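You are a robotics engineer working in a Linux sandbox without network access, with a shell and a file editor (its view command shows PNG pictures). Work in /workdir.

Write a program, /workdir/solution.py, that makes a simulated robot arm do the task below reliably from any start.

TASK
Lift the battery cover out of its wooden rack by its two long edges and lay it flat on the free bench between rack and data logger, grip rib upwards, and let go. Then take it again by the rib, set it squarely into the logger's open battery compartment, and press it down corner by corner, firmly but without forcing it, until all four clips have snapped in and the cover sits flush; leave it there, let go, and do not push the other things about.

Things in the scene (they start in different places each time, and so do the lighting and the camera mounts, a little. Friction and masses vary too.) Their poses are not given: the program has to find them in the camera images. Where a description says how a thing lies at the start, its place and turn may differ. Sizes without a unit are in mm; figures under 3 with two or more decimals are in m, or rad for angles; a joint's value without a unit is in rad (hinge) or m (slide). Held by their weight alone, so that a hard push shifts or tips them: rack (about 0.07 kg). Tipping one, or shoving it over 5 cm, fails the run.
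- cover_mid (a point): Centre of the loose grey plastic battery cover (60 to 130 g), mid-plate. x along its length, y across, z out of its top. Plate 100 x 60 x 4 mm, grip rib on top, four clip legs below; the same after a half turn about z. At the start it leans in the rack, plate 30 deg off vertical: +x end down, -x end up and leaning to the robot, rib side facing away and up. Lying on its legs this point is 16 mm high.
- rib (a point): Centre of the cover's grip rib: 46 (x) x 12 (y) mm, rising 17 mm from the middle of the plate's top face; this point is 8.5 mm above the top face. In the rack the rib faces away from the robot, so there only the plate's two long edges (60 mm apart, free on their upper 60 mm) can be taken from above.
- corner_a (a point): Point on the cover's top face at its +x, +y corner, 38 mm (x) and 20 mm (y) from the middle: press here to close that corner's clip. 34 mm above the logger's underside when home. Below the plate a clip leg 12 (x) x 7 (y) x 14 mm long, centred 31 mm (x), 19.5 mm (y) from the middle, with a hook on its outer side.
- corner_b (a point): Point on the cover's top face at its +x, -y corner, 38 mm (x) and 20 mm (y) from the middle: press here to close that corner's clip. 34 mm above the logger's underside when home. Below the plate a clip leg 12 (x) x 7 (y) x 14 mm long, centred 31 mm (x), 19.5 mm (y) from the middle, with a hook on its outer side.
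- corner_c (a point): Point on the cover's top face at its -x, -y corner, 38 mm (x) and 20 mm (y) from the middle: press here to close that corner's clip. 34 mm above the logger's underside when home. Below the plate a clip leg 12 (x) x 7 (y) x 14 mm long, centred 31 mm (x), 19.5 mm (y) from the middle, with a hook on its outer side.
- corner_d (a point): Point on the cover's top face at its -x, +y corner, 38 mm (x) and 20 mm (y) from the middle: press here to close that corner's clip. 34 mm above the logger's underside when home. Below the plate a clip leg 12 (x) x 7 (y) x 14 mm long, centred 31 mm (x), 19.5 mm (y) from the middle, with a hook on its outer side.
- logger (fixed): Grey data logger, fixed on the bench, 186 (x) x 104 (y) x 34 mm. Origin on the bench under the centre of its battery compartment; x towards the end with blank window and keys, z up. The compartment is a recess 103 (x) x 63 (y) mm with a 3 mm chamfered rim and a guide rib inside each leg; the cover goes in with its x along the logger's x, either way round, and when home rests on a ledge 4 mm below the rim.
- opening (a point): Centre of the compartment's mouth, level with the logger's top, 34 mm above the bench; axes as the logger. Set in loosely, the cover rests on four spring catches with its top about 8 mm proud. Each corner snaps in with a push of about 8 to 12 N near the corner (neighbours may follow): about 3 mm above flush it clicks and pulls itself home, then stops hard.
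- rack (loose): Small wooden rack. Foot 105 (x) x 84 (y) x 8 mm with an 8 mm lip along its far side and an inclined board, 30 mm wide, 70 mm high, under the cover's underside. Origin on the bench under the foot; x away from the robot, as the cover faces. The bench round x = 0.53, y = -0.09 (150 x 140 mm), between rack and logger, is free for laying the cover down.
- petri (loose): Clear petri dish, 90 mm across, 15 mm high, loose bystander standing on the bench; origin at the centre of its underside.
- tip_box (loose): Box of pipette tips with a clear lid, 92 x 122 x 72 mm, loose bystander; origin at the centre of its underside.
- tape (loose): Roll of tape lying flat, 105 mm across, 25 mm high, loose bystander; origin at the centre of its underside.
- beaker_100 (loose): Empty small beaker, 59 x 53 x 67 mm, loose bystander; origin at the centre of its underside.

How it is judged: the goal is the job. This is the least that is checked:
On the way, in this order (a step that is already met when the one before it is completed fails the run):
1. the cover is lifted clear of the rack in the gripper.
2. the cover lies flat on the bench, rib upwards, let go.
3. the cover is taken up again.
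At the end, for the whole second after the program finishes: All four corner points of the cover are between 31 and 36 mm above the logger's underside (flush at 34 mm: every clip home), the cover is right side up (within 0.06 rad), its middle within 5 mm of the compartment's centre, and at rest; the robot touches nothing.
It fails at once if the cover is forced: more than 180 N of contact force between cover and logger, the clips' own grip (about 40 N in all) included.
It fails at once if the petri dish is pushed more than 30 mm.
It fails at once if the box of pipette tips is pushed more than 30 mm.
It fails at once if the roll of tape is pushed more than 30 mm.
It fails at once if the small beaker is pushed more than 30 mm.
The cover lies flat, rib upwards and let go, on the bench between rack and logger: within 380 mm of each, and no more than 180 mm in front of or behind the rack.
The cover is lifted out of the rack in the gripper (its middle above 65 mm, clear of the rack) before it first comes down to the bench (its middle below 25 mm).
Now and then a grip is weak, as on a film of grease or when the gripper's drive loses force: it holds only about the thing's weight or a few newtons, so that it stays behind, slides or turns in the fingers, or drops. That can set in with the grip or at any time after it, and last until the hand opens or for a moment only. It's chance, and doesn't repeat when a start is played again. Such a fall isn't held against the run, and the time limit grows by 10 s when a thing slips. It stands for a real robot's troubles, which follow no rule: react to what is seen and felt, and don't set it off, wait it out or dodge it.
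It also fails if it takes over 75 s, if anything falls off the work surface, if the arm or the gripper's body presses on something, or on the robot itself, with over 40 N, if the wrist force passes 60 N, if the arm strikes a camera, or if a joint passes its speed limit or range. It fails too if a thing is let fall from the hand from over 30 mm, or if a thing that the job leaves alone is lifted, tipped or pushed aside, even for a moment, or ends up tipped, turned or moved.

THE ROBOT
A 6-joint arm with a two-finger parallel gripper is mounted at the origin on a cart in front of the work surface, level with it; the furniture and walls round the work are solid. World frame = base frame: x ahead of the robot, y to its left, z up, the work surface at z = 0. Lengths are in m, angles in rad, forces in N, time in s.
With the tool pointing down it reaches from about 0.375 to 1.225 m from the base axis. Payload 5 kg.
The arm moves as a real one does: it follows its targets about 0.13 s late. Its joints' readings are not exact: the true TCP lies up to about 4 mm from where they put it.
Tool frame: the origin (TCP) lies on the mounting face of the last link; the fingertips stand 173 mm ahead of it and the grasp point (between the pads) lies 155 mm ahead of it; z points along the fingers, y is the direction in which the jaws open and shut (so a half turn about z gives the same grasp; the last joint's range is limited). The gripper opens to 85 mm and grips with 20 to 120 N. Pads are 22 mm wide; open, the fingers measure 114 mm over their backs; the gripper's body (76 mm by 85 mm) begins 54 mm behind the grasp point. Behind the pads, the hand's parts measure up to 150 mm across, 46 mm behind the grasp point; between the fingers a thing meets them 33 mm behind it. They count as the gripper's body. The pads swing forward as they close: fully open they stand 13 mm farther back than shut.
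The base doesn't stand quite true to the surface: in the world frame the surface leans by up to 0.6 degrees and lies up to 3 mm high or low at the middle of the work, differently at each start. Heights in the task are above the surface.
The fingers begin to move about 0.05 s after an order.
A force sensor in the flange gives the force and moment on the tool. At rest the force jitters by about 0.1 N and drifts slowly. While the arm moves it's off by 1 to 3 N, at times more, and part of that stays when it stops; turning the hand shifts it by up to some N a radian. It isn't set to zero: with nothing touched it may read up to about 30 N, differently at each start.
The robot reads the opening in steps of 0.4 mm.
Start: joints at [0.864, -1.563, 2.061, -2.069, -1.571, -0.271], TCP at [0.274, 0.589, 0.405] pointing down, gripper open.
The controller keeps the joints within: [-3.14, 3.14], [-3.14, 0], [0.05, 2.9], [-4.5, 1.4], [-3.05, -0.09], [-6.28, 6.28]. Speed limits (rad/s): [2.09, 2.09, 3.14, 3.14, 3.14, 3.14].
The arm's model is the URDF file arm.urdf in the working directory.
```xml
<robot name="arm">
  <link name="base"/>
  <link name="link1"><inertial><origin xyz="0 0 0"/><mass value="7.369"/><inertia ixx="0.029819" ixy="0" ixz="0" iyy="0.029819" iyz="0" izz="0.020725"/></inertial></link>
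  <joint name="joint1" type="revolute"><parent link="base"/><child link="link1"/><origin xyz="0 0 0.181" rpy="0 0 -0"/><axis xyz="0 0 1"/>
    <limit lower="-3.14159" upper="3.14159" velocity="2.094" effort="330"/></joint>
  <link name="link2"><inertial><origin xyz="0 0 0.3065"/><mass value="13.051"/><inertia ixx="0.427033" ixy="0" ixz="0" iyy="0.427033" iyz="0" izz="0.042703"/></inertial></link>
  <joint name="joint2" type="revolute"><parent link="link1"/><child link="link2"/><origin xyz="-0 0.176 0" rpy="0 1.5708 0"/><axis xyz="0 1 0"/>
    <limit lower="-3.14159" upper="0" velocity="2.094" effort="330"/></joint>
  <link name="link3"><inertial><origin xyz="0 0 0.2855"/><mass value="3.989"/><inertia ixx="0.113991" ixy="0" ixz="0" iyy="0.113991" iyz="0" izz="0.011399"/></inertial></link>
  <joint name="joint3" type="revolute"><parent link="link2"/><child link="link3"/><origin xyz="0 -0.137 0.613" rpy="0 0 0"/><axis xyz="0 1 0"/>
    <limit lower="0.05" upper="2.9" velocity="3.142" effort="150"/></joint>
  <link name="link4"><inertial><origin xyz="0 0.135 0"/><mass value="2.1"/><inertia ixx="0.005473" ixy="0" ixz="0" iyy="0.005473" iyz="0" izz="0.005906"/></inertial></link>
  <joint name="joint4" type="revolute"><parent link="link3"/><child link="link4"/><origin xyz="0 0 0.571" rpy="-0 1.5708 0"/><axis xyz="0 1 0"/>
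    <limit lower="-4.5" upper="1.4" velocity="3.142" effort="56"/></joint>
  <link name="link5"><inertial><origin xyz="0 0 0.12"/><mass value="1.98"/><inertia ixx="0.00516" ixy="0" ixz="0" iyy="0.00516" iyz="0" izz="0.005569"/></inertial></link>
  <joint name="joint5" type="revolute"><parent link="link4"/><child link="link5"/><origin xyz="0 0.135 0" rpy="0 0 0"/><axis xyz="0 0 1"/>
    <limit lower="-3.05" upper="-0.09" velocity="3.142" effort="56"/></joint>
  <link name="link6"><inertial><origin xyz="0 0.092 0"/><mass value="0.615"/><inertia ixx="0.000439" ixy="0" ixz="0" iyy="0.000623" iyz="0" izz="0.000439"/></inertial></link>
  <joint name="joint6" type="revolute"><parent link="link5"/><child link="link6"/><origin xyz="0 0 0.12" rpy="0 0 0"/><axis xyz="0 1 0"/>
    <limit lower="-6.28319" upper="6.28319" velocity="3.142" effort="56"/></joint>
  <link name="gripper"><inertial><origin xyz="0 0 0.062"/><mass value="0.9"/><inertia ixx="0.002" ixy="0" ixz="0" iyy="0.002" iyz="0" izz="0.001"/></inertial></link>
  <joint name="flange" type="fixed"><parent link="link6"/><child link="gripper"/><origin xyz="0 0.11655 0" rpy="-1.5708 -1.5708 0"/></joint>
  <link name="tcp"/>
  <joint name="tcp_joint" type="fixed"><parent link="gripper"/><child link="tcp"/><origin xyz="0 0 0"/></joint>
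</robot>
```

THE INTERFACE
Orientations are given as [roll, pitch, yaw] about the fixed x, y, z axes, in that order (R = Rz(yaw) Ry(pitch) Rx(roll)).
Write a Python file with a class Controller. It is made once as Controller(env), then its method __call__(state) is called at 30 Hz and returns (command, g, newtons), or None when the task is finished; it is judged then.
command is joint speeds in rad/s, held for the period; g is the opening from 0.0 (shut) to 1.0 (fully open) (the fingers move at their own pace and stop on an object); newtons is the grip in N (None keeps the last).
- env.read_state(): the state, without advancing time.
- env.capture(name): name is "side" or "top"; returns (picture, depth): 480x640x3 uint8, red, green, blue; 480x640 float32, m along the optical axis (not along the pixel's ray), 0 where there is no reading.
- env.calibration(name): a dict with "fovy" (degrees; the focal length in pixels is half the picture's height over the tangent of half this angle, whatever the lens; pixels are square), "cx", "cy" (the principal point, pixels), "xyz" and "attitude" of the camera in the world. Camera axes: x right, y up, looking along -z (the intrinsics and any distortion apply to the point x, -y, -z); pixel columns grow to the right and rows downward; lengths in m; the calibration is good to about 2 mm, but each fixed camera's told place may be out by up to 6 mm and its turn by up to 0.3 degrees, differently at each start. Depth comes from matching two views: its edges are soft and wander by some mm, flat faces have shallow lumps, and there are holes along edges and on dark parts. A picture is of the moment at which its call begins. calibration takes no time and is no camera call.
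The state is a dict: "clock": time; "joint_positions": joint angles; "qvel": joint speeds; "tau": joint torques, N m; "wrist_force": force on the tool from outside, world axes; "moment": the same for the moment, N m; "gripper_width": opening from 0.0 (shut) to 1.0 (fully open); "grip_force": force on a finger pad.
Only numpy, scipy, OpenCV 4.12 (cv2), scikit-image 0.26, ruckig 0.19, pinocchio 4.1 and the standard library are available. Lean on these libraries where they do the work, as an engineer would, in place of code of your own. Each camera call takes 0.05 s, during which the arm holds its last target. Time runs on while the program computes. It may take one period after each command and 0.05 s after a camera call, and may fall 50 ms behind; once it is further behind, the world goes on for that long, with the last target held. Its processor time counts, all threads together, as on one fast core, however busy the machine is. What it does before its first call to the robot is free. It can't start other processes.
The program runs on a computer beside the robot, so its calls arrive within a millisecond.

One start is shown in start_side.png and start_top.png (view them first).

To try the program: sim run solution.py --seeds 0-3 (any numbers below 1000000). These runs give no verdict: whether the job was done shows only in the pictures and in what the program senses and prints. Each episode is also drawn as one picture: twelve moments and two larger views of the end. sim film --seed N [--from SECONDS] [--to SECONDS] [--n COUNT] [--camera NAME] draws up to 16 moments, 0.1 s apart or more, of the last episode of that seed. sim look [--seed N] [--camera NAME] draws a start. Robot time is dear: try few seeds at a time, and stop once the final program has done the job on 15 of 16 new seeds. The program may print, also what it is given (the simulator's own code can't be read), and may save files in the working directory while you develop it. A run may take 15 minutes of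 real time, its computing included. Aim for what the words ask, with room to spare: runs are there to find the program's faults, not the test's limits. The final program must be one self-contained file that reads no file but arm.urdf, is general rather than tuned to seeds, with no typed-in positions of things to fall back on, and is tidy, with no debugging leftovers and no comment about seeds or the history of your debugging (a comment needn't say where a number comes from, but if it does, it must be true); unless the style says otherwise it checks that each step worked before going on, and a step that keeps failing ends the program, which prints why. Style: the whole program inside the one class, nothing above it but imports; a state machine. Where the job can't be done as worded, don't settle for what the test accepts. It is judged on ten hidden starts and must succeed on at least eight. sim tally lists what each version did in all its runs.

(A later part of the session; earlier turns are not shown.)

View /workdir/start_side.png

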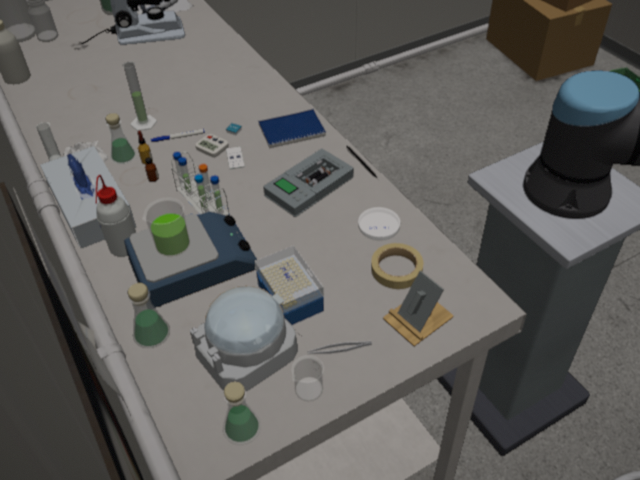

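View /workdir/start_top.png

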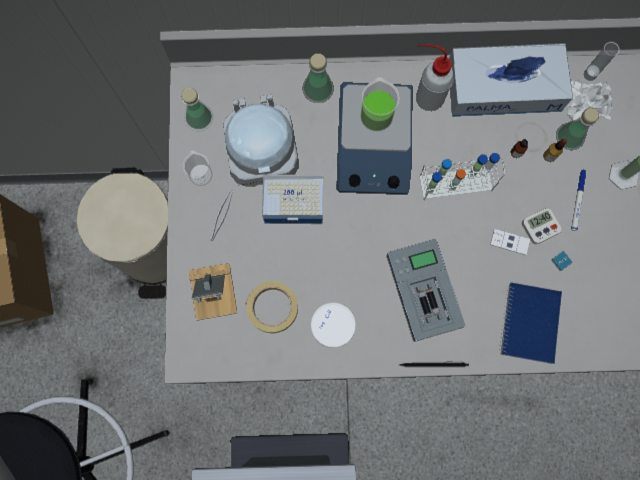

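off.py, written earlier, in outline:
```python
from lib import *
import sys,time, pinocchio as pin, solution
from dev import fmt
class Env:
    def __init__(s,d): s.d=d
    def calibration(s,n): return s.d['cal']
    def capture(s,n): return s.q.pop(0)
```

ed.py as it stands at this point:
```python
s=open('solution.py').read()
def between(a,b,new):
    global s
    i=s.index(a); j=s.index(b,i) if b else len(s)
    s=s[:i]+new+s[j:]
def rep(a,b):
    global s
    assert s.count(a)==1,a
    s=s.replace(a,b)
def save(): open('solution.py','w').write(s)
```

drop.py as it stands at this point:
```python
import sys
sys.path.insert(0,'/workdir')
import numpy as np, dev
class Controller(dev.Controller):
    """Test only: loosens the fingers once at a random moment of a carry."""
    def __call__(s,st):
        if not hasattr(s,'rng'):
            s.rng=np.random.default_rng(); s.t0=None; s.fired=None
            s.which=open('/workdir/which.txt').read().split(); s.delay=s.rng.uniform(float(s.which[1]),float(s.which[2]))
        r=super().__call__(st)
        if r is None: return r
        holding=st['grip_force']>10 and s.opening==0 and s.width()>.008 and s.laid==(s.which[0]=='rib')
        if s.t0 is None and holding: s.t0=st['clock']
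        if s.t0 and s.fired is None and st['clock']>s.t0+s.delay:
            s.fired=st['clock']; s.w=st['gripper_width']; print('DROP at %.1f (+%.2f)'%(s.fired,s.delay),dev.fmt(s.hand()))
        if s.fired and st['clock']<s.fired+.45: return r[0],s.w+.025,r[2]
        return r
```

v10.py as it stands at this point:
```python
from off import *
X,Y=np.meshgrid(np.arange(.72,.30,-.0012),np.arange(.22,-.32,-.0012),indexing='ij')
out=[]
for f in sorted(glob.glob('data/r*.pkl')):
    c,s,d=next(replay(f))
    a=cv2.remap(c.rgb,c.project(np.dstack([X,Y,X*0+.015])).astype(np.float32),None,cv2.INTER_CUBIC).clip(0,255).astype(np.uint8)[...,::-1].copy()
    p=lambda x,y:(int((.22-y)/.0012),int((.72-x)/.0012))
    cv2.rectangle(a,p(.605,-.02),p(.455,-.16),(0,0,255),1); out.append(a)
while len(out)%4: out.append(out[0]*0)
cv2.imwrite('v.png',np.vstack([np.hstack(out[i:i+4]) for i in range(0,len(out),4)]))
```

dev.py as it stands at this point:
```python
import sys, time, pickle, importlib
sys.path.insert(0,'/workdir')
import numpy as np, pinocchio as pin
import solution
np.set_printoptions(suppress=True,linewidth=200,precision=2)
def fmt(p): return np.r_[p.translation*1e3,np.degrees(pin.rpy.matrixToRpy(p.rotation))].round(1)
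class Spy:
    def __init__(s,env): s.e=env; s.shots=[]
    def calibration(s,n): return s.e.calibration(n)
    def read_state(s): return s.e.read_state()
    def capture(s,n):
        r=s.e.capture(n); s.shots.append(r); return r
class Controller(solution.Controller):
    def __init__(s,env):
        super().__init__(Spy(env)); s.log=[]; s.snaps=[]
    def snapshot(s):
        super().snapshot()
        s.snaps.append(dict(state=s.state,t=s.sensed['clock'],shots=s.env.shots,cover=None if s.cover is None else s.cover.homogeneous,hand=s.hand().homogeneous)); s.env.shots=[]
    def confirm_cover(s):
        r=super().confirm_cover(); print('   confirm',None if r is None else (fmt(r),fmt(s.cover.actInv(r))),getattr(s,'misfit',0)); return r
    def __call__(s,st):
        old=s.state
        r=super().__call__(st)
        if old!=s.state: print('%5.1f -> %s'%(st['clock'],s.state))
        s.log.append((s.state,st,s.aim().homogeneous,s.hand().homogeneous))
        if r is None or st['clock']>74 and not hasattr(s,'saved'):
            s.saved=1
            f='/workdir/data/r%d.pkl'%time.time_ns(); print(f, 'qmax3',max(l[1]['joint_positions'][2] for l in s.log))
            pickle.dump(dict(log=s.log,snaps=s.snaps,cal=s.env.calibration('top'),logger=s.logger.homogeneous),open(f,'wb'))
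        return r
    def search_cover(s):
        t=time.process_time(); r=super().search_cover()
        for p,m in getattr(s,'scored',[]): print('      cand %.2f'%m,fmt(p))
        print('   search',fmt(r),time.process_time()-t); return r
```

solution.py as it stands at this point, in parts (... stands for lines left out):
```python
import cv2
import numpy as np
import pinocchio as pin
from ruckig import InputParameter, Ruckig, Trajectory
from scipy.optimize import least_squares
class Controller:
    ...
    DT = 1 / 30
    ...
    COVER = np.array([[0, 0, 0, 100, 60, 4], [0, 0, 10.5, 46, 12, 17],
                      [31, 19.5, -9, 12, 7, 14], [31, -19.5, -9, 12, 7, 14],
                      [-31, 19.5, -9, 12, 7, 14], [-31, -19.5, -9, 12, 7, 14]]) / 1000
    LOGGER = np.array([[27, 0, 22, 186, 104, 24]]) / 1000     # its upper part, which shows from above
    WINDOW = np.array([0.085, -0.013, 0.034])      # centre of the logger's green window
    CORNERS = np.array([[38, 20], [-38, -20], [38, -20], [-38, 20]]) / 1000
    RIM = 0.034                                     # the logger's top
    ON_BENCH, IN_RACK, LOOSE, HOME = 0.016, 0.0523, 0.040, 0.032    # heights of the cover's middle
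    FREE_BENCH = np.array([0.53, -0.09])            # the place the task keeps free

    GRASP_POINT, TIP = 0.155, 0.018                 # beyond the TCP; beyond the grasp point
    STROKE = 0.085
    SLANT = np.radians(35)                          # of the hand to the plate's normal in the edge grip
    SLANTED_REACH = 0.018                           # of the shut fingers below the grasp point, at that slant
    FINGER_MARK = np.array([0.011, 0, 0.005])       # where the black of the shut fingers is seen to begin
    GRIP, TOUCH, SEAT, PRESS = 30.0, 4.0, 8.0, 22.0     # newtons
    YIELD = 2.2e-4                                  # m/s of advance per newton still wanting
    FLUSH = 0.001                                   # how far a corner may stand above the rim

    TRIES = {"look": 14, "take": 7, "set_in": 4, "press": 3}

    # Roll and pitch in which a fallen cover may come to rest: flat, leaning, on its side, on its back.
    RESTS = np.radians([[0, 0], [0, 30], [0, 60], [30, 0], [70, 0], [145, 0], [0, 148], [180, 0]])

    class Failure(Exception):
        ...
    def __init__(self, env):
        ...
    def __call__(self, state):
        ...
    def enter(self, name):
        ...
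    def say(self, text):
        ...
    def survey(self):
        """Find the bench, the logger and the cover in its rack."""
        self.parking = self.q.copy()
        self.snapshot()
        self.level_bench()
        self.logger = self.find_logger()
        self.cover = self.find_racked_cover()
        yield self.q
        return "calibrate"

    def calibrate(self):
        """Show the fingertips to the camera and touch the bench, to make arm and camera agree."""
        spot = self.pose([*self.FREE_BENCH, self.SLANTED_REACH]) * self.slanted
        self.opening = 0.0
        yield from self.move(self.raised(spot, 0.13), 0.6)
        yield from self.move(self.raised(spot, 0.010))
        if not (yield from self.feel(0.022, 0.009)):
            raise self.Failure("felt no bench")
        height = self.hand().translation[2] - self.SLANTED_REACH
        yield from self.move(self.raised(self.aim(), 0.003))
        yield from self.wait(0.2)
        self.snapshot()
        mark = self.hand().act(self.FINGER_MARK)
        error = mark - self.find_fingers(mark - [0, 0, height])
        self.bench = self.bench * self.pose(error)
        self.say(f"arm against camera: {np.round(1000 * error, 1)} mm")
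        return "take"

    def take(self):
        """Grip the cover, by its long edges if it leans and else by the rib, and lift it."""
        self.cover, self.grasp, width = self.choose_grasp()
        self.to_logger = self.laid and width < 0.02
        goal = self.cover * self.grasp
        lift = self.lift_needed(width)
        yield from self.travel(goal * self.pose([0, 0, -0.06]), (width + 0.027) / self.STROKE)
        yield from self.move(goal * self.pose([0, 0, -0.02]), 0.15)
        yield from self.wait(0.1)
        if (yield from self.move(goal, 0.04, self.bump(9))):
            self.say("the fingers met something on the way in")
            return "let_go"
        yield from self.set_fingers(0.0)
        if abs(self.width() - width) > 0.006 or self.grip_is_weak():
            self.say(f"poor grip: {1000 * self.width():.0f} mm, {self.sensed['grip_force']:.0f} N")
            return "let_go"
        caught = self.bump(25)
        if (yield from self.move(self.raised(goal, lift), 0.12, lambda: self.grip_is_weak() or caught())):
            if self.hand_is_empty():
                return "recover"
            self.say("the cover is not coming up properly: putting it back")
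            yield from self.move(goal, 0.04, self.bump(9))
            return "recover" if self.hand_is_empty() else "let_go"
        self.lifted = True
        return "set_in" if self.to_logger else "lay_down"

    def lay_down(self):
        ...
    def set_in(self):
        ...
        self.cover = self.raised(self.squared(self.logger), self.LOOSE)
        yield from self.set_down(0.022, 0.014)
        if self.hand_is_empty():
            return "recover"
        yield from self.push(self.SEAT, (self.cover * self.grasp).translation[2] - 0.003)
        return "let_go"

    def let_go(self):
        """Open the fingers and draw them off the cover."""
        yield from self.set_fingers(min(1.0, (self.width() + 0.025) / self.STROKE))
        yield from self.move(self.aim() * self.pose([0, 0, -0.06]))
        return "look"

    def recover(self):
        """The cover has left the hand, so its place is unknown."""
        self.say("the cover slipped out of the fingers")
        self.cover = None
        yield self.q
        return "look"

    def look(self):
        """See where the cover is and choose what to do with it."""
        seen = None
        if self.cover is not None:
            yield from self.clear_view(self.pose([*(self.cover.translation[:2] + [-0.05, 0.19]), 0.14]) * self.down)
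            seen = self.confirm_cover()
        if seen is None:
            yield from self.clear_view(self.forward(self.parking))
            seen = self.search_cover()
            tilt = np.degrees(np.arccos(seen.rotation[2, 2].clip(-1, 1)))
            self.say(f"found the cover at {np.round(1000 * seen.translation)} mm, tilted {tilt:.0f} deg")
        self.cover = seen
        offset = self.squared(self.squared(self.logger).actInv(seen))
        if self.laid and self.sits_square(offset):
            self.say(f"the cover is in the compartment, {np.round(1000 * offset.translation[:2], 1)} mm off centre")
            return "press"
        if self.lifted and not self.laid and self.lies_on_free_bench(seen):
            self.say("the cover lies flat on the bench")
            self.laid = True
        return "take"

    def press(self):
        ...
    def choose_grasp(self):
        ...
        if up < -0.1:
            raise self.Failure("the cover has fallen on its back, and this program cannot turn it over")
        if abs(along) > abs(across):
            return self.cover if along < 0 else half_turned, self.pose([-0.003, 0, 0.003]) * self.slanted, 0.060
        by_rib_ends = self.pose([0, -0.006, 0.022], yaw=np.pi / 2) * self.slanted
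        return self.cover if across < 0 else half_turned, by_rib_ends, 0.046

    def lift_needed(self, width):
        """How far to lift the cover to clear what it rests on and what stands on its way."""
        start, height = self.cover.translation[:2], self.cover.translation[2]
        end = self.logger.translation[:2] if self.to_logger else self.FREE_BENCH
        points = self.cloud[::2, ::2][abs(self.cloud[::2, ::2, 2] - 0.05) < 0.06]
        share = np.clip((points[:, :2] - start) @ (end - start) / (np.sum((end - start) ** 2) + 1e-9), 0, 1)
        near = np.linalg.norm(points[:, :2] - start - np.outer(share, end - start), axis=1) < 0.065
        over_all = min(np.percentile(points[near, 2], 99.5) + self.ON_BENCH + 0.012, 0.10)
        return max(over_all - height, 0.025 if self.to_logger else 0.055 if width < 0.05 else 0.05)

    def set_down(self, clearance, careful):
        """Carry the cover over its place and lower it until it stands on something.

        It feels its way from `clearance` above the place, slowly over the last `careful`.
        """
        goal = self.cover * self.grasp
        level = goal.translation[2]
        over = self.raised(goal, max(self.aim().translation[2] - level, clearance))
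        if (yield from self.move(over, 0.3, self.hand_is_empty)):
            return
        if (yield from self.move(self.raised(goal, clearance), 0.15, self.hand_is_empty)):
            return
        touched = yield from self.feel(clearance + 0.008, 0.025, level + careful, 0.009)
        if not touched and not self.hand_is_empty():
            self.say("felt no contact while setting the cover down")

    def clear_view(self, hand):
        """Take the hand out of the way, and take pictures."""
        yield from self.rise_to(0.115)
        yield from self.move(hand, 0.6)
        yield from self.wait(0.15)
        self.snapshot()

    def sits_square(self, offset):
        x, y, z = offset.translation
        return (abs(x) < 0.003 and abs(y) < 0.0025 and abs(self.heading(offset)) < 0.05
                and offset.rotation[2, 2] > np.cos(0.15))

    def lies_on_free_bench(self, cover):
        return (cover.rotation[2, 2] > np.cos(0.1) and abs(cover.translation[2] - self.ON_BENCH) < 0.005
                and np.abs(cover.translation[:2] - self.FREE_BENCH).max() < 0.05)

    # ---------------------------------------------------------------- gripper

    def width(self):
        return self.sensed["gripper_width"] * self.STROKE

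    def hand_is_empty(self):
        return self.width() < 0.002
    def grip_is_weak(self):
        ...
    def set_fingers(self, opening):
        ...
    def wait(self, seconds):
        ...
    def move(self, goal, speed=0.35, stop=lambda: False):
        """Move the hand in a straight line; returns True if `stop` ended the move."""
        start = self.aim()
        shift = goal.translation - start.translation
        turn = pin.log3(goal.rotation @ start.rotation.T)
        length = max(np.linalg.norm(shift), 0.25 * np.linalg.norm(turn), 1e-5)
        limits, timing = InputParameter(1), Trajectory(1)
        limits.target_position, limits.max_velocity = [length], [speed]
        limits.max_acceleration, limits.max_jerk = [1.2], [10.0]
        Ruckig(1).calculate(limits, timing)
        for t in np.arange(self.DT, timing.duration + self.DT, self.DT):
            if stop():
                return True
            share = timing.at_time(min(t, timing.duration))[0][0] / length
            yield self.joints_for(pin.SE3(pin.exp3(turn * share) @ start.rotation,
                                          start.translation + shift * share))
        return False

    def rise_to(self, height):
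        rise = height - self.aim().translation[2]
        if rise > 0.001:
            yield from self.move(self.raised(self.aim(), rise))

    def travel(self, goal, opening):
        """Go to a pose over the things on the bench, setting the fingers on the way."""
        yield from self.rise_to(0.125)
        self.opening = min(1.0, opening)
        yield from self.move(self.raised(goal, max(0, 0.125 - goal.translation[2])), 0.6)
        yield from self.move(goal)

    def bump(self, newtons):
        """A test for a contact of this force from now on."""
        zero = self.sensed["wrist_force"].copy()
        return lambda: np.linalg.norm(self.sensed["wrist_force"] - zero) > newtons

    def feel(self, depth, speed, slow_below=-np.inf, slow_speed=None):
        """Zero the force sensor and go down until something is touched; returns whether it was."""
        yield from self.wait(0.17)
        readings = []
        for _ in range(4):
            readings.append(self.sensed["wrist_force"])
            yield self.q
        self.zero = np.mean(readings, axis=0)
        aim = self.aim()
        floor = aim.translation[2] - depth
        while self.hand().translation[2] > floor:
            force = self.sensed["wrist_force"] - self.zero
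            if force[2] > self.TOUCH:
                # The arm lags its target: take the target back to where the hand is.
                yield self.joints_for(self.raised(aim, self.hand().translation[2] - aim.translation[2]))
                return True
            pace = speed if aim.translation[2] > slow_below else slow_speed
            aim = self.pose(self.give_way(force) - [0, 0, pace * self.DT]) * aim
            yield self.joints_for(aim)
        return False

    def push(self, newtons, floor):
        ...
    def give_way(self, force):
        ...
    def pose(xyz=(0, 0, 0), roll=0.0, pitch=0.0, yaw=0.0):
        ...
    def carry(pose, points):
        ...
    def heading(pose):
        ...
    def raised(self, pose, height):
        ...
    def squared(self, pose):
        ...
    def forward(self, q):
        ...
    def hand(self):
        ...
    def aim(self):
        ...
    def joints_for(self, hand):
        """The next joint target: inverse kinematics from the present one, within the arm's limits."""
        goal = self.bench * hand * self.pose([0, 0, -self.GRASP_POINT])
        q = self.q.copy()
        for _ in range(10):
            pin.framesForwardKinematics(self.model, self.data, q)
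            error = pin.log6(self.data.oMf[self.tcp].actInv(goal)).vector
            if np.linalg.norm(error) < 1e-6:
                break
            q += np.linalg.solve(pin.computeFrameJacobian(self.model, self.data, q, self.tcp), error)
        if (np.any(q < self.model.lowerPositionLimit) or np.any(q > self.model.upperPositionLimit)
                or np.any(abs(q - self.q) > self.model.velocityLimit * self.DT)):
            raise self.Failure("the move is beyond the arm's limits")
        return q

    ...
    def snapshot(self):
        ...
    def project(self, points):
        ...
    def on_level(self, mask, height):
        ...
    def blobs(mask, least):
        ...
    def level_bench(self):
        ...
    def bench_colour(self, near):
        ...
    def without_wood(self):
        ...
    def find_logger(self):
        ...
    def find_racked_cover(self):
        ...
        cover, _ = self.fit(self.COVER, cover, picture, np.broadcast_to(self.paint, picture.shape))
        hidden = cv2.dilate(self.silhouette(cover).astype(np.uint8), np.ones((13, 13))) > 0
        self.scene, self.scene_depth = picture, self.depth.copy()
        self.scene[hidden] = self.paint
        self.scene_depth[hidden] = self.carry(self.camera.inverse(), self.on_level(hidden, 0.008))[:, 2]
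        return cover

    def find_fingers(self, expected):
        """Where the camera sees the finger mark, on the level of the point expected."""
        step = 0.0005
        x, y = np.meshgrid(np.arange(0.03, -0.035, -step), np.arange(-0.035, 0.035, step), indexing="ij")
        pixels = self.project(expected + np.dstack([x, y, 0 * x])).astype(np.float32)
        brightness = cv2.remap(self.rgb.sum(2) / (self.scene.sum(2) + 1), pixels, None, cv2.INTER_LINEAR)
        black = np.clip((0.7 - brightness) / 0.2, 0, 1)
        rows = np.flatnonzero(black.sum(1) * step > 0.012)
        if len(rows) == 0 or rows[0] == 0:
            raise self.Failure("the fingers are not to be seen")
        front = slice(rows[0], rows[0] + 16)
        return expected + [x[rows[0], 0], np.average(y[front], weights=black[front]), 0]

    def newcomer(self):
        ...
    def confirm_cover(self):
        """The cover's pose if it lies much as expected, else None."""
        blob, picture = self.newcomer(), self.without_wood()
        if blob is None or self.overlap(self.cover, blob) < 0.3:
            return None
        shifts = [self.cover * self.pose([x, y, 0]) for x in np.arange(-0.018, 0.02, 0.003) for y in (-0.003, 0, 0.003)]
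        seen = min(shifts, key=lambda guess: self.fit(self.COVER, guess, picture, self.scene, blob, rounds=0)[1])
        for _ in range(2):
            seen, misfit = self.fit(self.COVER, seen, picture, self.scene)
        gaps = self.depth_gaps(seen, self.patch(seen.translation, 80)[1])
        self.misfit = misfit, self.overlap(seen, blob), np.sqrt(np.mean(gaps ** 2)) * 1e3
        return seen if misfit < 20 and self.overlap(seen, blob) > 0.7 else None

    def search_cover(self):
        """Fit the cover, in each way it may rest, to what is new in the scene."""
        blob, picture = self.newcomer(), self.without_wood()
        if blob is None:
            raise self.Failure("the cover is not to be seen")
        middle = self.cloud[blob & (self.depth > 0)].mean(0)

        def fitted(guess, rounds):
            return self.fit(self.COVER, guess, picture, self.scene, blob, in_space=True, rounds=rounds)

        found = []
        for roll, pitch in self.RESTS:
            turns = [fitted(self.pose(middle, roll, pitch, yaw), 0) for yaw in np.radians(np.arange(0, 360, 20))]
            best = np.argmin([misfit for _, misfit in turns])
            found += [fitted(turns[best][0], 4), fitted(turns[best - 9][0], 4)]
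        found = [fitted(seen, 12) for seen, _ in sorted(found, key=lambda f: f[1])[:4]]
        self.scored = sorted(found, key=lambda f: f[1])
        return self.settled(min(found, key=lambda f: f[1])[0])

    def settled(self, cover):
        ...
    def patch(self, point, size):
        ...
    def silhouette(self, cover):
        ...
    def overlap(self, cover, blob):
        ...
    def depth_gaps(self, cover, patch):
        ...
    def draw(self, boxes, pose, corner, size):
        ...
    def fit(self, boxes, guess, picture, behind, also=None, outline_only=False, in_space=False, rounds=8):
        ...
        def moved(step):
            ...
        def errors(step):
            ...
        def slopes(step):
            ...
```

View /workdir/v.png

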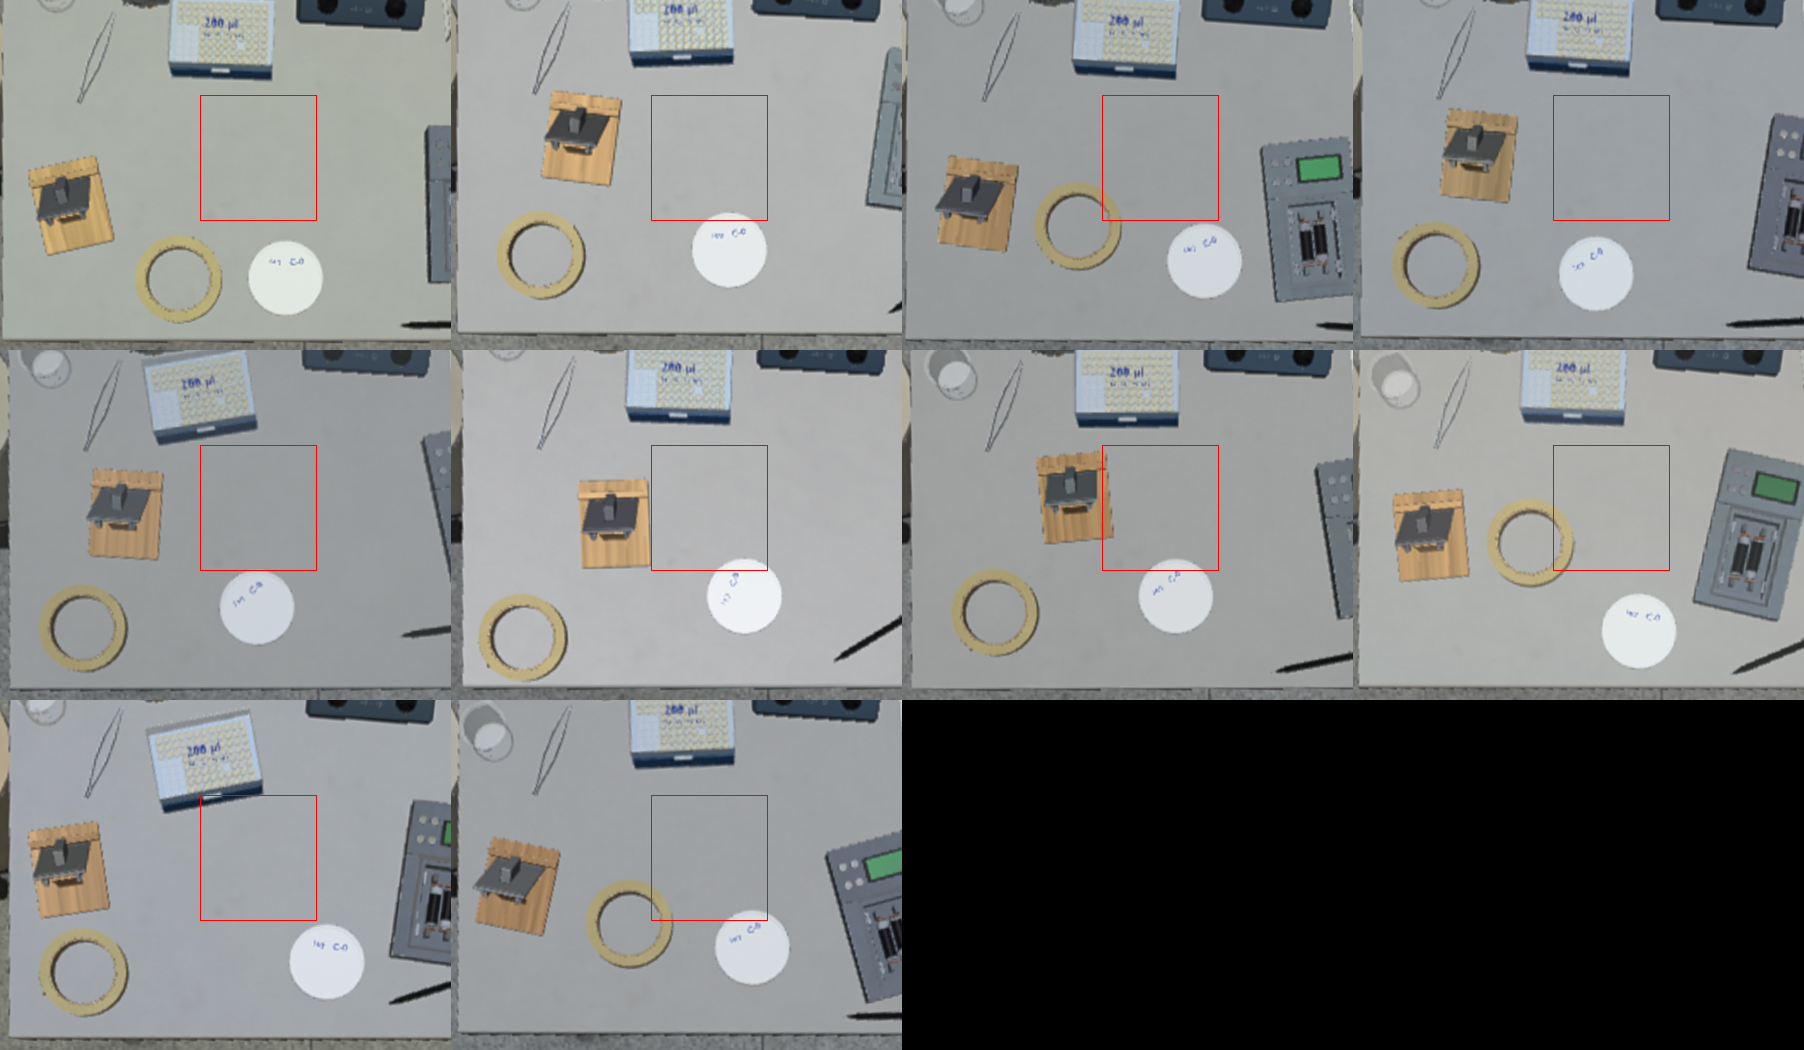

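```bash
cd /workdir; cat > lim.py <<'E'
from off import *
c=next(replay(sorted(glob.glob('data/r*.pkl'))[-1]))[0]; c.bench=c.pose()
c.model.velocityLimit[:]=1e4; c.model.upperPositionLimit[:]=10;c.model.lowerPositionLimit[:]=-10
def q(T):
    c.q=np.array([-.7,-1.4,2.6,-3.1,-1.1,-1.]); return c.joints_for(T)
for x in (.51,.52,.53,.55,.57):
    print(x,[round(max(q(c.pose([x,y,z],yaw=np.radians(w))*c.slanted*c.pose([0,0,-b]))[2] for w in(-20,-10,0,10,20) for z,b in((.02,0),(.02,.06),(.11,0))).item(),2) for y in(-.05,-.07,-.09,-.12,-.15)])
for p in ([.38,-.08,.14],[.40,-.05,.14],[.36,0,.04],[.38,0,.04]): print(p,q(c.pose(p)*c.down))
E
python3 lim.py
```

```text
0.51 [2.85, 2.85, 2.84, 2.83, 2.81]
0.52 [2.83, 2.83, 2.82, 2.81, 2.8]
0.53 [2.81, 2.81, 2.8, 2.79, 2.78]
0.55 [2.77, 2.77, 2.76, 2.75, 2.74]
0.57 [2.73, 2.73, 2.72, 2.71, 2.7]
[0.38, -0.08, 0.14] [-0.67 -1.96  2.59 -2.2  -1.57 -0.67]
[0.4, -0.05, 0.14] [-0.57 -1.92  2.57 -2.22 -1.57 -0.57]
[0.36, 0, 0.04] [-0.5  -1.79  2.75 -2.53 -1.57 -0.5 ]
[0.38, 0, 0.04] [-0.48 -1.74  2.72 -2.55 -1.57 -0.48]
```

```bash
cd /workdir; cat > edit4.py <<'E'
from ed import *
rep("# the place the task keeps free","# where the task says to look for room")
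rep("    FLUSH = 0.001 ","    FLUSH = 0.0015")
rep('''        self.cover = self.find_racked_cover()
''','''        self.cover = self.find_racked_cover()
        self.spot = self.find_free_spot()
''')
rep("Find the bench, the logger and the cover in its rack.","Find the bench, the logger, the cover in its rack and room to lay it down.")
rep("spot = self.pose([*self.FREE_BENCH, self.SLANTED_REACH]) * self.slanted\n","touch = self.pose([*self.spot, self.SLANTED_REACH]) * self.slanted\n")
rep("self.raised(spot, 0.13)","self.raised(touch, 0.13)")
rep("self.raised(spot, 0.010)","self.raised(touch, 0.010)")
between('        yield from self.move(goal * self.pose([0, 0, -0.02]), 0.15)','    def let_go','''        yield from self.move(goal * self.pose([0, 0, -0.014]), 0.2)
        yield from self.wait(0.1)
        if (yield from self.move(goal, 0.012, self.bump(6))):
            self.say("the fingers met something on the way in")
            goal = self.hand() * self.pose([0, 0, -0.003])
            yield from self.move(goal)
        yield from self.set_fingers(0.0)
        if abs(self.width() - width) > 0.006 or self.grip_is_weak():
            self.say(f"poor grip: {1000 * self.width():.0f} mm, {self.sensed['grip_force']:.0f} N")
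            return "let_go"
        caught = self.bump(25)
        if (yield from self.move(self.raised(goal, lift), 0.12, lambda: self.grip_is_weak() or caught())):
            self.say("the cover is not coming up properly: putting it back")
            yield from self.feel(self.aim().translation[2] - goal.translation[2], 0.012, holding=True)
            return "slipped" if self.hand_is_empty() else "let_go"
        self.lifted = True
        return "set_in" if self.to_logger else "lay_down"

    def lay_down(self):
        """Lay the cover flat on the free bench, the hand turned like the logger."""
        yaw = self.heading(self.squared(self.logger)) - self.heading(self.grasp)
        self.cover = self.pose([*self.spot, self.ON_BENCH], yaw=yaw)
        yield from self.set_down(0.04, 0.009)
        return "slipped" if self.hand_is_empty() else "let_go"

    def set_in(self):
        """Stand the cover loosely on the catches, letting the guide ribs steer it."""
        self.cover = self.raised(self.squared(self.logger), self.LOOSE)
        if (yield from self.set_down(0.026, 0.014)):
            yield from self.push(self.SEAT, (self.cover * self.grasp).translation[2] - 0.003)
        return "slipped" if self.hand_is_empty() else "let_go"

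''')
between('    def recover(self)','        if seen is None:\n','''    def slipped(self):
        """The fingers have shut on nothing."""
        self.say("the cover slipped out of the fingers")
        yield from self.rise_to(self.OVERHEAD)
        return "look"

    def look(self):
        """See where the cover is and choose what to do with it."""
        seen = None
        if self.cover is not None:
            x, y, _ = self.cover.translation
            yield from self.clear_view(self.pose([max(x - 0.05, 0.39), y + 0.19, self.OVERHEAD + 0.01]) * self.down)
            seen = self.confirm_cover()
            if seen is not None and self.is_over_logger(seen) and not self.sits_square(seen):
                seen = None
''')
between('        offset = self.squared(self.squared(self.logger)','            return "press"','''        if self.laid and self.sits_square(seen):
            self.say("the cover sits square in the compartment")
''')
between('    def sits_square','    # ---------------------------------------------------------------- gripper','''    def is_over_logger(self, cover):
        return np.linalg.norm(self.logger.actInv(cover).translation[:2]) < 0.05

    def sits_square(self, cover):
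        """Whether the cover is so near its place that the rim's chamfer will lead it in."""
        offset = self.squared(self.logger.actInv(cover))
        return (np.abs(offset.translation[:2]).max() < 0.0025 and abs(self.heading(offset)) < 0.04
                and offset.rotation[2, 2] > np.cos(0.15))

    def lies_on_free_bench(self, cover):
        return (cover.rotation[2, 2] > np.cos(0.1) and abs(cover.translation[2] - self.ON_BENCH) < 0.005
                and np.abs(cover.translation[:2] - self.spot).max() < 0.04)

''')
rep("if self.to_logger else self.FREE_BENCH","if self.to_logger else self.spot")
rep("+ self.ON_BENCH + 0.012, 0.10)","+ self.ON_BENCH + 0.014, 0.105)")
rep("0.025 if self.to_logger else 0.055 if width < 0.05 else 0.05)","0.025 if self.to_logger else 0.055)")
rep("self.lift_needed(width)","self.lift_needed()")
rep("def lift_needed(self, width)","def lift_needed(self)")
between('        It feels its way from','    def clear_view','''        It feels its way from `clearance` above the place, slowly over the last `careful`.
        Returns whether contact was felt.
        """
        goal = self.cover * self.grasp
        level = goal.translation[2]
        over = self.raised(goal, max(self.aim().translation[2] - level, clearance))
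        if (yield from self.move(over, 0.3, self.hand_is_empty)):
            self.cover = None
            return False
        early = self.bump(12)
        yield from self.move(self.raised(goal, clearance), 0.12, lambda: self.hand_is_empty() or early())
        depth = self.aim().translation[2] - level + 0.008
        return (yield from self.feel(depth, 0.025, level + careful, 0.009, holding=True))

''')
rep("yield from self.rise_to(0.115)","yield from self.rise_to(self.OVERHEAD - 0.015)")
rep("yield from self.rise_to(0.125)","yield from self.rise_to(self.OVERHEAD)")
rep("max(0, 0.125 - goal","max(0, self.OVERHEAD - goal")
rep('''    STROKE =''','''    OVERHEAD = 0.13                                 # height at which the empty hand clears the things about
    STROKE =''')
between('        for t in np.arange(self.DT, timing','    def rise_to','''
        def joints_at(time):
            share = timing.at_time(min(time, timing.duration))[0][0] / length
            return self.joints_for(pin.SE3(pin.exp3(turn * share) @ start.rotation, start.translation + shift * share))

        time = 0.0
        while time < timing.duration:
            if stop():
                return True
            # Slow down wherever a joint would come near its speed limit.
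            haste = np.max(abs(joints_at(time + self.DT) - self.q) / (0.7 * self.model.velocityLimit * self.DT))
            time += self.DT / max(haste, 1.0)
            yield joints_at(time)
        return False

''')
rep('''        if (np.any(q < self.model.lowerPositionLimit) or np.any(q > self.model.upperPositionLimit)
                or np.any(abs(q - self.q) > self.model.velocityLimit * self.DT)):
            raise self.Failure("the move is beyond the arm's limits")''','''        else:
            raise self.Failure("the place is out of the arm's reach")
        if np.any(q < self.model.lowerPositionLimit + 0.01) or np.any(q > self.model.upperPositionLimit - 0.01):
            raise self.Failure("the move is beyond a joint's range")''')
rep("slow_speed=None):","slow_speed=None, holding=False):")
rep('''touched; returns whether it was."""''','''touched; returns whether it was.

        If `holding`, it also stops when the cover leaves the fingers.
        """''')
rep("while self.hand().translation[2] > floor:","while self.hand().translation[2] > floor and not (holding and self.hand_is_empty()):")
rep('''    def find_fingers(self''','''    def find_free_spot(self):
        """The place near the free bench's middle that is farthest from all things."""
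        step = 0.004
        grid = np.dstack(np.meshgrid(*2 * [np.arange(-0.16, 0.161, step)], indexing="ij"))
        pixels = self.project(np.dstack([grid + self.FREE_BENCH, np.zeros(grid.shape[:2])])).astype(np.float32)
        height = cv2.medianBlur(self.cloud[..., 2].astype(np.float32), 5)
        colour = self.bench_colour(self.pose([*self.FREE_BENCH, 0]))
        taken = (height > 0.009) | (np.abs(self.rgb - colour).max(2) > 0.2 * colour.mean())
        free = cv2.remap((~taken).astype(np.uint8), pixels, None, cv2.INTER_NEAREST)
        room = cv2.distanceTransform(free, cv2.DIST_L2, cv2.DIST_MASK_PRECISE) * step
        # Nearer the base, the slanted hand would fold the elbow to its stop.
        allowed = (grid[..., 0] > -0.01) & (np.abs(grid).max(2) < 0.055)
        merit = np.where(allowed, np.minimum(room, 0.09) - 0.2 * np.linalg.norm(grid, axis=2), -np.inf)
        best = np.unravel_index(np.argmax(merit), merit.shape)
        if room[best] < 0.055:
            raise self.Failure("there is no room on the bench to lay the cover down")
        self.room = room[best]
        return self.FREE_BENCH + grid[best]

    def find_fingers(self''')
between('        gaps = self.depth_gaps(seen, self.patch','    def search_cover','''        patch = self.patch(seen.translation, 80)[1]
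        gap = np.median(self.depth_gaps(seen, patch)[blob[patch][::2, ::2]])
        self.misfit = misfit, self.overlap(seen, blob), gap * 1e3
        return seen if misfit < 20 and self.overlap(seen, blob) > 0.72 and abs(gap) < 0.005 else None

''')
save()
E
python3 edit4.py
cat > off2.py <<'E'
from off import *
for f in sorted(glob.glob('data/r*.pkl'))[2:]:
    for c,s,d in replay(f):
        if s['state']=='survey':
            print(f, c.find_free_spot()*1e3, c.room)
            # the racked cover, seen again
            c.misfit=None; r=c.confirm_cover(); print('   racked',r is not None and fmt(c.cover.actInv(r)),np.array(c.misfit))
        elif s['state']=='look' and s['cover'] is not None:
            c.cover=pin.SE3(s['cover']); c.misfit=None; r=c.confirm_cover(); print('   ',r is not None and fmt(c.logger.actInv(r)),np.array(c.misfit))
    # force noise in slow free descents
    L=d['log']; F=np.array([l[1]['wrist_force'][2] for l in L]); z=np.array([l[2][2,3] for l in L])
E
python3 off2.py
```

```text
data/r1799215193979425311.pkl [ 538. -102.] 0.09068628
   racked False [10.7   0.69 -5.14]
    [119.5 172.   16.    0.    0.   -0.6] [8.8  0.85 2.44]
    [ 0.1  0.2 40.   0.  -0.   0.1] [5.02 0.89 0.95]
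data/r1799215196682850045.pkl [530. -90.] 0.09208692
   racked [-0. -0. -0.  0.  0. -0.] [13.5   0.79  1.11]
    [ 37.3 234.9  16.    0.    0.   -0.4] [8.43 0.86 1.07]
    [ 0.3  0.5 40.   0.   0.  -0. ] [6.41 0.85 0.23]
data/r1799215198566132262.pkl [ 542. -126.] 0.08988882
   racked False [11.7   0.66 -3.49]
    [ 80.3 259.8  16.    0.   -0.    0.1] [7.84 0.88 1.37]
    [ 1.8  0.1 40.   0.  -0.   0.2] [ 6.5   0.88 -0.57]
data/r1799215507913335304.pkl [550. -98.] 0.083522454
   racked False [14.58  0.65  1.65]
    [  7.7 310.8  16.    0.   -0.    0.4] [11.01  0.88  1.35]
    [ 0.3 -0.3 40.   0.  -0.   0.3] [ 8.76  0.86 -0.05]
data/r1799215509920964310.pkl [ 554. -142.] 0.08588365
   racked False [15.61  0.66 -1.13]
    [ 99.4 241.7  16.    0.   -0.    0.1] [8.43 0.88 1.24]
    [ 0.9  0.3 40.   0.  -0.   0.2] [6.02 0.9  1.17]
data/r1799215576976851162.pkl [ 546. -118.] 0.08588365
   racked [0. 0. 0. 0. 0. 0.] [12.    0.73  1.48]
    [ 24.7 172.6  16.    0.    0.  -90.7] [9.86 0.87 0.66]
    [-0.1  0.3 40.   0.  -0.   0.2] [5.61 0.86 0.78]
data/r1799215578213925517.pkl [522. -98.] 0.08736133
   racked False [12.7   0.65 -1.41]
    [ 26.5 225.   16.    0.   -0.    1.1] [ 9.49  0.9  -0.91]
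    [-0.6 -0.1 40.   0.  -0.   0.2] [ 6.69  0.85 -0.68]
data/r1799215579218545976.pkl [ 554. -102.] 0.08988882
   racked False [11.94  0.71  0.31]
    [151.1 185.6  16.    0.    0.   -0.6] [8.33 0.86 1.32]
    [-0.2  0.5 40.   0.  -0.   0. ] [ 6.1   0.88 -0.63]
```

```bash
cd /workdir; cat > edit5.py <<'E'
from ed import *
rep('''        return seen if misfit < 20 and self.overlap(seen, blob) > 0.72 and abs(gap) < 0.005 else None
''','''        enough = 0.75 if seen.rotation[2, 2] > 0.9 else 0.6     # the depth picture swells a steep cover
        return seen if misfit < 20 and self.overlap(seen, blob) > enough and abs(gap) < 0.006 else None
''')
rep('''        merit =''','''        for thing in (self.cover, self.logger):
            allowed &= np.linalg.norm(grid + self.FREE_BENCH - thing.translation[:2], axis=2) < 0.36
        merit =''')
rep("        self.room = room[best]\n","")
save()
E
python3 edit5.py
cat >> dev.py <<'E'
    def feel(s,*a,**k):
        g=super().feel(*a,**k); F=[]; z0=s.aim().translation[2]; s.zero=None
        while True:
            try: q=next(g)
            except StopIteration as e:
                if s.state!='press': print('   feel',s.state,e.value,'went %.1f z %.1f'%((z0-s.hand().translation[2])*1e3,s.hand().translation[2]*1e3),'noise %.1f'%max(F[:-25]+[0]))
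                return e.value
            if s.zero is not None: F.append(s.sensed['wrist_force'][2]-s.zero[2])
            yield q
E
sed -i "s/print('   confirm',None if r is None else (fmt(r),fmt(s.cover.actInv(r))),getattr(s,'misfit',0))/print('   confirm',None if r is None else fmt(s.cover.actInv(r)),np.array(getattr(s,'misfit',0)))/; s/if old!=s.state: print.*/pass/" dev.py
sed -i "s/print(f, 'qmax3'/print(f, 'min grip',min([l[1]['grip_force'] for l in s.log if l[0] in('lay_down','set_in')]+[99]),'qmax3'/" dev.py
sim run dev.py --seeds 11-14; echo rib 0.7 2.0 > which.txt; sim run drop.py --seeds 15-17
```

```text
seed 11: ran (53.03 s, 0.37 s of it while the program computed)
  peaks (forces smoothed over 0.04 s; joint_speed as a share of its limit): {'wrist_N': 22.59, 'joint_speed': 0.7}
  printed:
       feel calibrate True went 10.7 z 17.3 noise 0.5
      5.2 s  arm against camera: [10.5  1.4 -0.7] mm
       feel lay_down True went 38.2 z 20.8 noise 0.9
       confirm [ 1.4 -0.1  0.   0.   0.  -0.4] [12.35  0.88  0.75]
     17.6 s  the cover lies flat on the bench
       feel set_in True went 27.0 z 63.0 noise 0.5
       confirm [ 0.2  0.2  0.   0.   0.  -0.1] [ 6.62  0.92 -0.92]
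     29.1 s  the cover sits square in the compartment
     50.9 s  corners as found, above the rim: [ 5.2  9.   0.3 -0.2] mm
     51.7 s  the cover sits flush
    /workdir/data/r1799215844849556520.pkl min grip 30.96414864063263 qmax3 2.7665719730965277
seed 12: ran (58.98 s, 0.47 s of it while the program computed)
  peaks (forces smoothed over 0.04 s; joint_speed as a share of its limit): {'wrist_N': 23.49, 'joint_speed': 0.7}
  printed:
       feel calibrate True went 6.8 z 21.2 noise 0.2
      4.8 s  arm against camera: [ 1.5 -3.2  3.2] mm
      9.6 s  the cover is not coming up properly: putting it back
       feel take True went 4.5 z 59.0 noise 0.0
       confirm [-0.1  1.4 -0.2 -0.   0.   0. ] [14.33  0.75  0.  ]
       feel lay_down True went 38.3 z 20.7 noise 0.4
       confirm [ 1.5 -0.7  0.   0.   0.  -0.1] [ 8.26  0.9  -1.05]
     24.3 s  the cover lies flat on the bench
       feel set_in True went 26.4 z 63.6 noise 0.9
       confirm [-1.3 -0.4  0.   0.   0.  -0.2] [5.31 0.9  0.04]
     35.6 s  the cover sits square in the compartment
     56.8 s  corners as found, above the rim: [4.9 9.4 0.2 0.1] mm
     57.6 s  the cover sits flush
    /workdir/data/r1799215851515673358.pkl min grip 30.928203463554382 qmax3 2.76956871512228
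seed 13: ran (52.64 s, 0.41 s of it while the program computed)
  peaks (forces smoothed over 0.04 s; joint_speed as a share of its limit): {'wrist_N': 21.79, 'joint_speed': 0.7}
  printed:
       feel calibrate True went 7.4 z 20.6 noise 0.3
      4.8 s  arm against camera: [-6.5 -2.7  2.6] mm
       feel lay_down True went 39.1 z 19.9 noise 0.7
       confirm [ 1.8  0.4  0.   0.   0.  -0.9] [8.75 0.86 1.41]
     17.3 s  the cover lies flat on the bench
       feel set_in True went 26.2 z 63.8 noise 0.6
       confirm [-1.  -0.4  0.   0.  -0.   0.1] [6.87 0.86 1.34]
     28.9 s  the cover sits square in the compartment
     50.5 s  corners as found, above the rim: [4.9 9.6 0.1 0.2] mm
     51.3 s  the cover sits flush
    /workdir/data/r1799215846988693260.pkl min grip 30.876973271369934 qmax3 2.803818508212073
seed 14: ran (52.73 s, 0.43 s of it while the program computed)
  peaks (forces smoothed over 0.04 s; joint_speed as a share of its limit): {'wrist_N': 25.75, 'joint_speed': 0.7}
  printed:
       feel calibrate True went 8.0 z 20.0 noise 0.3
      4.8 s  arm against camera: [ 7.  -5.8  2. ] mm
       feel lay_down True went 39.9 z 19.1 noise 0.4
       confirm [ 2.2  0.9  0.   0.  -0.   0. ] [11.84  0.88  0.25]
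     17.5 s  the cover lies flat on the bench
       feel set_in True went 27.2 z 62.8 noise 1.1
       confirm [ 0.2  0.5  0.   0.  -0.   0.1] [ 6.6   0.84 -0.57]
     29.4 s  the cover sits square in the compartment
     50.5 s  corners as found, above the rim: [ 4.9  8.2  0.2 -0.1] mm
     51.4 s  the cover sits flush
    /workdir/data/r1799215843692401632.pkl min grip 30.96786081790924 qmax3 2.769636961904485
seed 11 drawn, picture: /workdir/pics/film_20_11.png
seed 12 drawn, picture: /workdir/pics/film_20_12.png
seed 13 drawn, picture: /workdir/pics/film_20_13.png
seed 14 drawn, picture: /workdir/pics/film_20_14.png
4 run
seed 15: ran (64.17 s, 2.78 s of it while the program computed)
  peaks (forces smoothed over 0.04 s; joint_speed as a share of its limit): {'wrist_N': 20.87, 'joint_speed': 0.7}
  printed:
       feel calibrate True went 10.2 z 17.8 noise 0.6
      5.1 s  arm against camera: [ 3.5 -2.2 -0.2] mm
       feel lay_down True went 38.2 z 20.8 noise 0.8
       confirm [ 1.8 -1.1  0.   0.   0.  -0.1] [8.49 0.84 2.75]
     17.6 s  the cover lies flat on the bench
    DROP at 22.5 (+1.08) [ 542.7 -111.    90.5 -180.     0.    12.9]
     23.1 s  the cover slipped out of the fingers
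          cand 7.16 [ 534.7 -140.6   14.1    0.7    0.    -0. ]
          cand 7.16 [ 534.7 -140.6   14.1   -0.7   -0.   180. ]
          cand 7.19 [ 534.7 -140.5   14.1    1.6   -0.2   -0.1]
          cand 10.39 [ 534.3 -140.5   14.9  179.4   -1.     0. ]
       search [ 534.3 -140.5   16.     0.     0.    -0. ] 2.4640261080000005
     26.0 s  found the cover at [ 534. -141.   16.] mm, tilted 0 deg
       feel set_in True went 26.6 z 63.4 noise 1.0
       confirm [ 0.2  0.1  0.   0.  -0.   0.1] [ 7.69  0.85 -0.92]
     40.4 s  the cover sits square in the compartment
     62.0 s  corners as found, above the rim: [4.6 9.7 0.3 0. ] mm
     62.8 s  the cover sits flush
    /workdir/data/r1799215916600568810.pkl min grip 0.0 qmax3 2.7366793669063805
seed 16: ran (71.74 s, 2.88 s of it while the program computed)
  peaks (forces smoothed over 0.04 s; joint_speed as a share of its limit): {'wrist_N': 21.11, 'joint_speed': 0.7}
  printed:
       feel calibrate True went 5.3 z 22.7 noise 0.0
      4.6 s  arm against camera: [9.  5.7 4.7] mm
      9.5 s  the cover is not coming up properly: putting it back
       feel take True went 4.7 z 58.8 noise 0.0
       confirm [ 0.3  0.3  0.4  0.6  0.  -0.3] [12.88  0.68  3.24]
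       feel lay_down True went 38.4 z 20.6 noise 0.4
       confirm [ 1.1  0.6  0.   0.  -0.   0.1] [10.26  0.84  0.46]
     24.1 s  the cover lies flat on the bench
    DROP at 29.1 (+1.13) [ 546.8 -159.2   89.7 -180.     0.   -15.2]
     29.7 s  the cover slipped out of the fingers
          cand 7.17 [ 548.1 -196.7   11.3    1.2   -1.5  166.8]
          cand 7.31 [ 548.  -196.8   11.1    1.6   -1.9  166.8]
          cand 7.31 [ 548.  -196.8   11.1   -1.6    1.9  -13.2]
          cand 9.63 [ 547.3 -196.6   12.2  177.     0.3  -13.2]
       search [ 547.1 -196.4   16.     0.    -0.   166.8] 2.8962660309999997
     32.7 s  found the cover at [ 547. -196.   16.] mm, tilted 0 deg
       feel set_in True went 27.9 z 62.1 noise 0.7
       confirm [-0.1  0.4  0.   0.  -0.   0.1] [ 6.98  0.87 -0.29]
     47.7 s  the cover sits square in the compartment
     69.5 s  corners as found, above the rim: [ 4.4  8.8 -0.2 -0.1] mm
     70.4 s  the cover sits flush
    /workdir/data/r1799215929344648755.pkl min grip 0.0 qmax3 2.7318236947775896
seed 17: ran (48.41 s, 0.41 s of it while the program computed)
  peaks (forces smoothed over 0.04 s; joint_speed as a share of its limit): {'wrist_N': 23.72, 'joint_speed': 0.7}
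  printed:
       feel calibrate True went 6.5 z 21.5 noise 0.0
      4.8 s  arm against camera: [10.  -2.5  3.5] mm
       feel lay_down True went 37.6 z 21.4 noise 0.8
       confirm [ 1.8 -0.5  0.   0.   0.  -0. ] [ 9.67  0.87 -0.43]
     17.1 s  the cover lies flat on the bench
    DROP at 22.8 (+1.81) [ 466.5 -296.2   90.8 -180.     0.    -8.4]
       feel set_in False went 2.2 z 87.8 noise 0.0
     23.4 s  the cover slipped out of the fingers
       confirm [-0.3  0.5  0.   0.  -0.   0.1] [5.43 0.83 1.2 ]
     25.0 s  the cover sits square in the compartment
     46.2 s  corners as found, above the rim: [ 4.9  9.   0.3 -0.2] mm
     47.1 s  the cover sits flush
    /workdir/data/r1799215904777929684.pkl min grip 0.0 qmax3 2.7168823715043926
seed 15 drawn, picture: /workdir/pics/film_23_15.png
seed 16 drawn, picture: /workdir/pics/film_23_16.png
seed 17 drawn, picture: /workdir/pics/film_23_17.png
3 run
```

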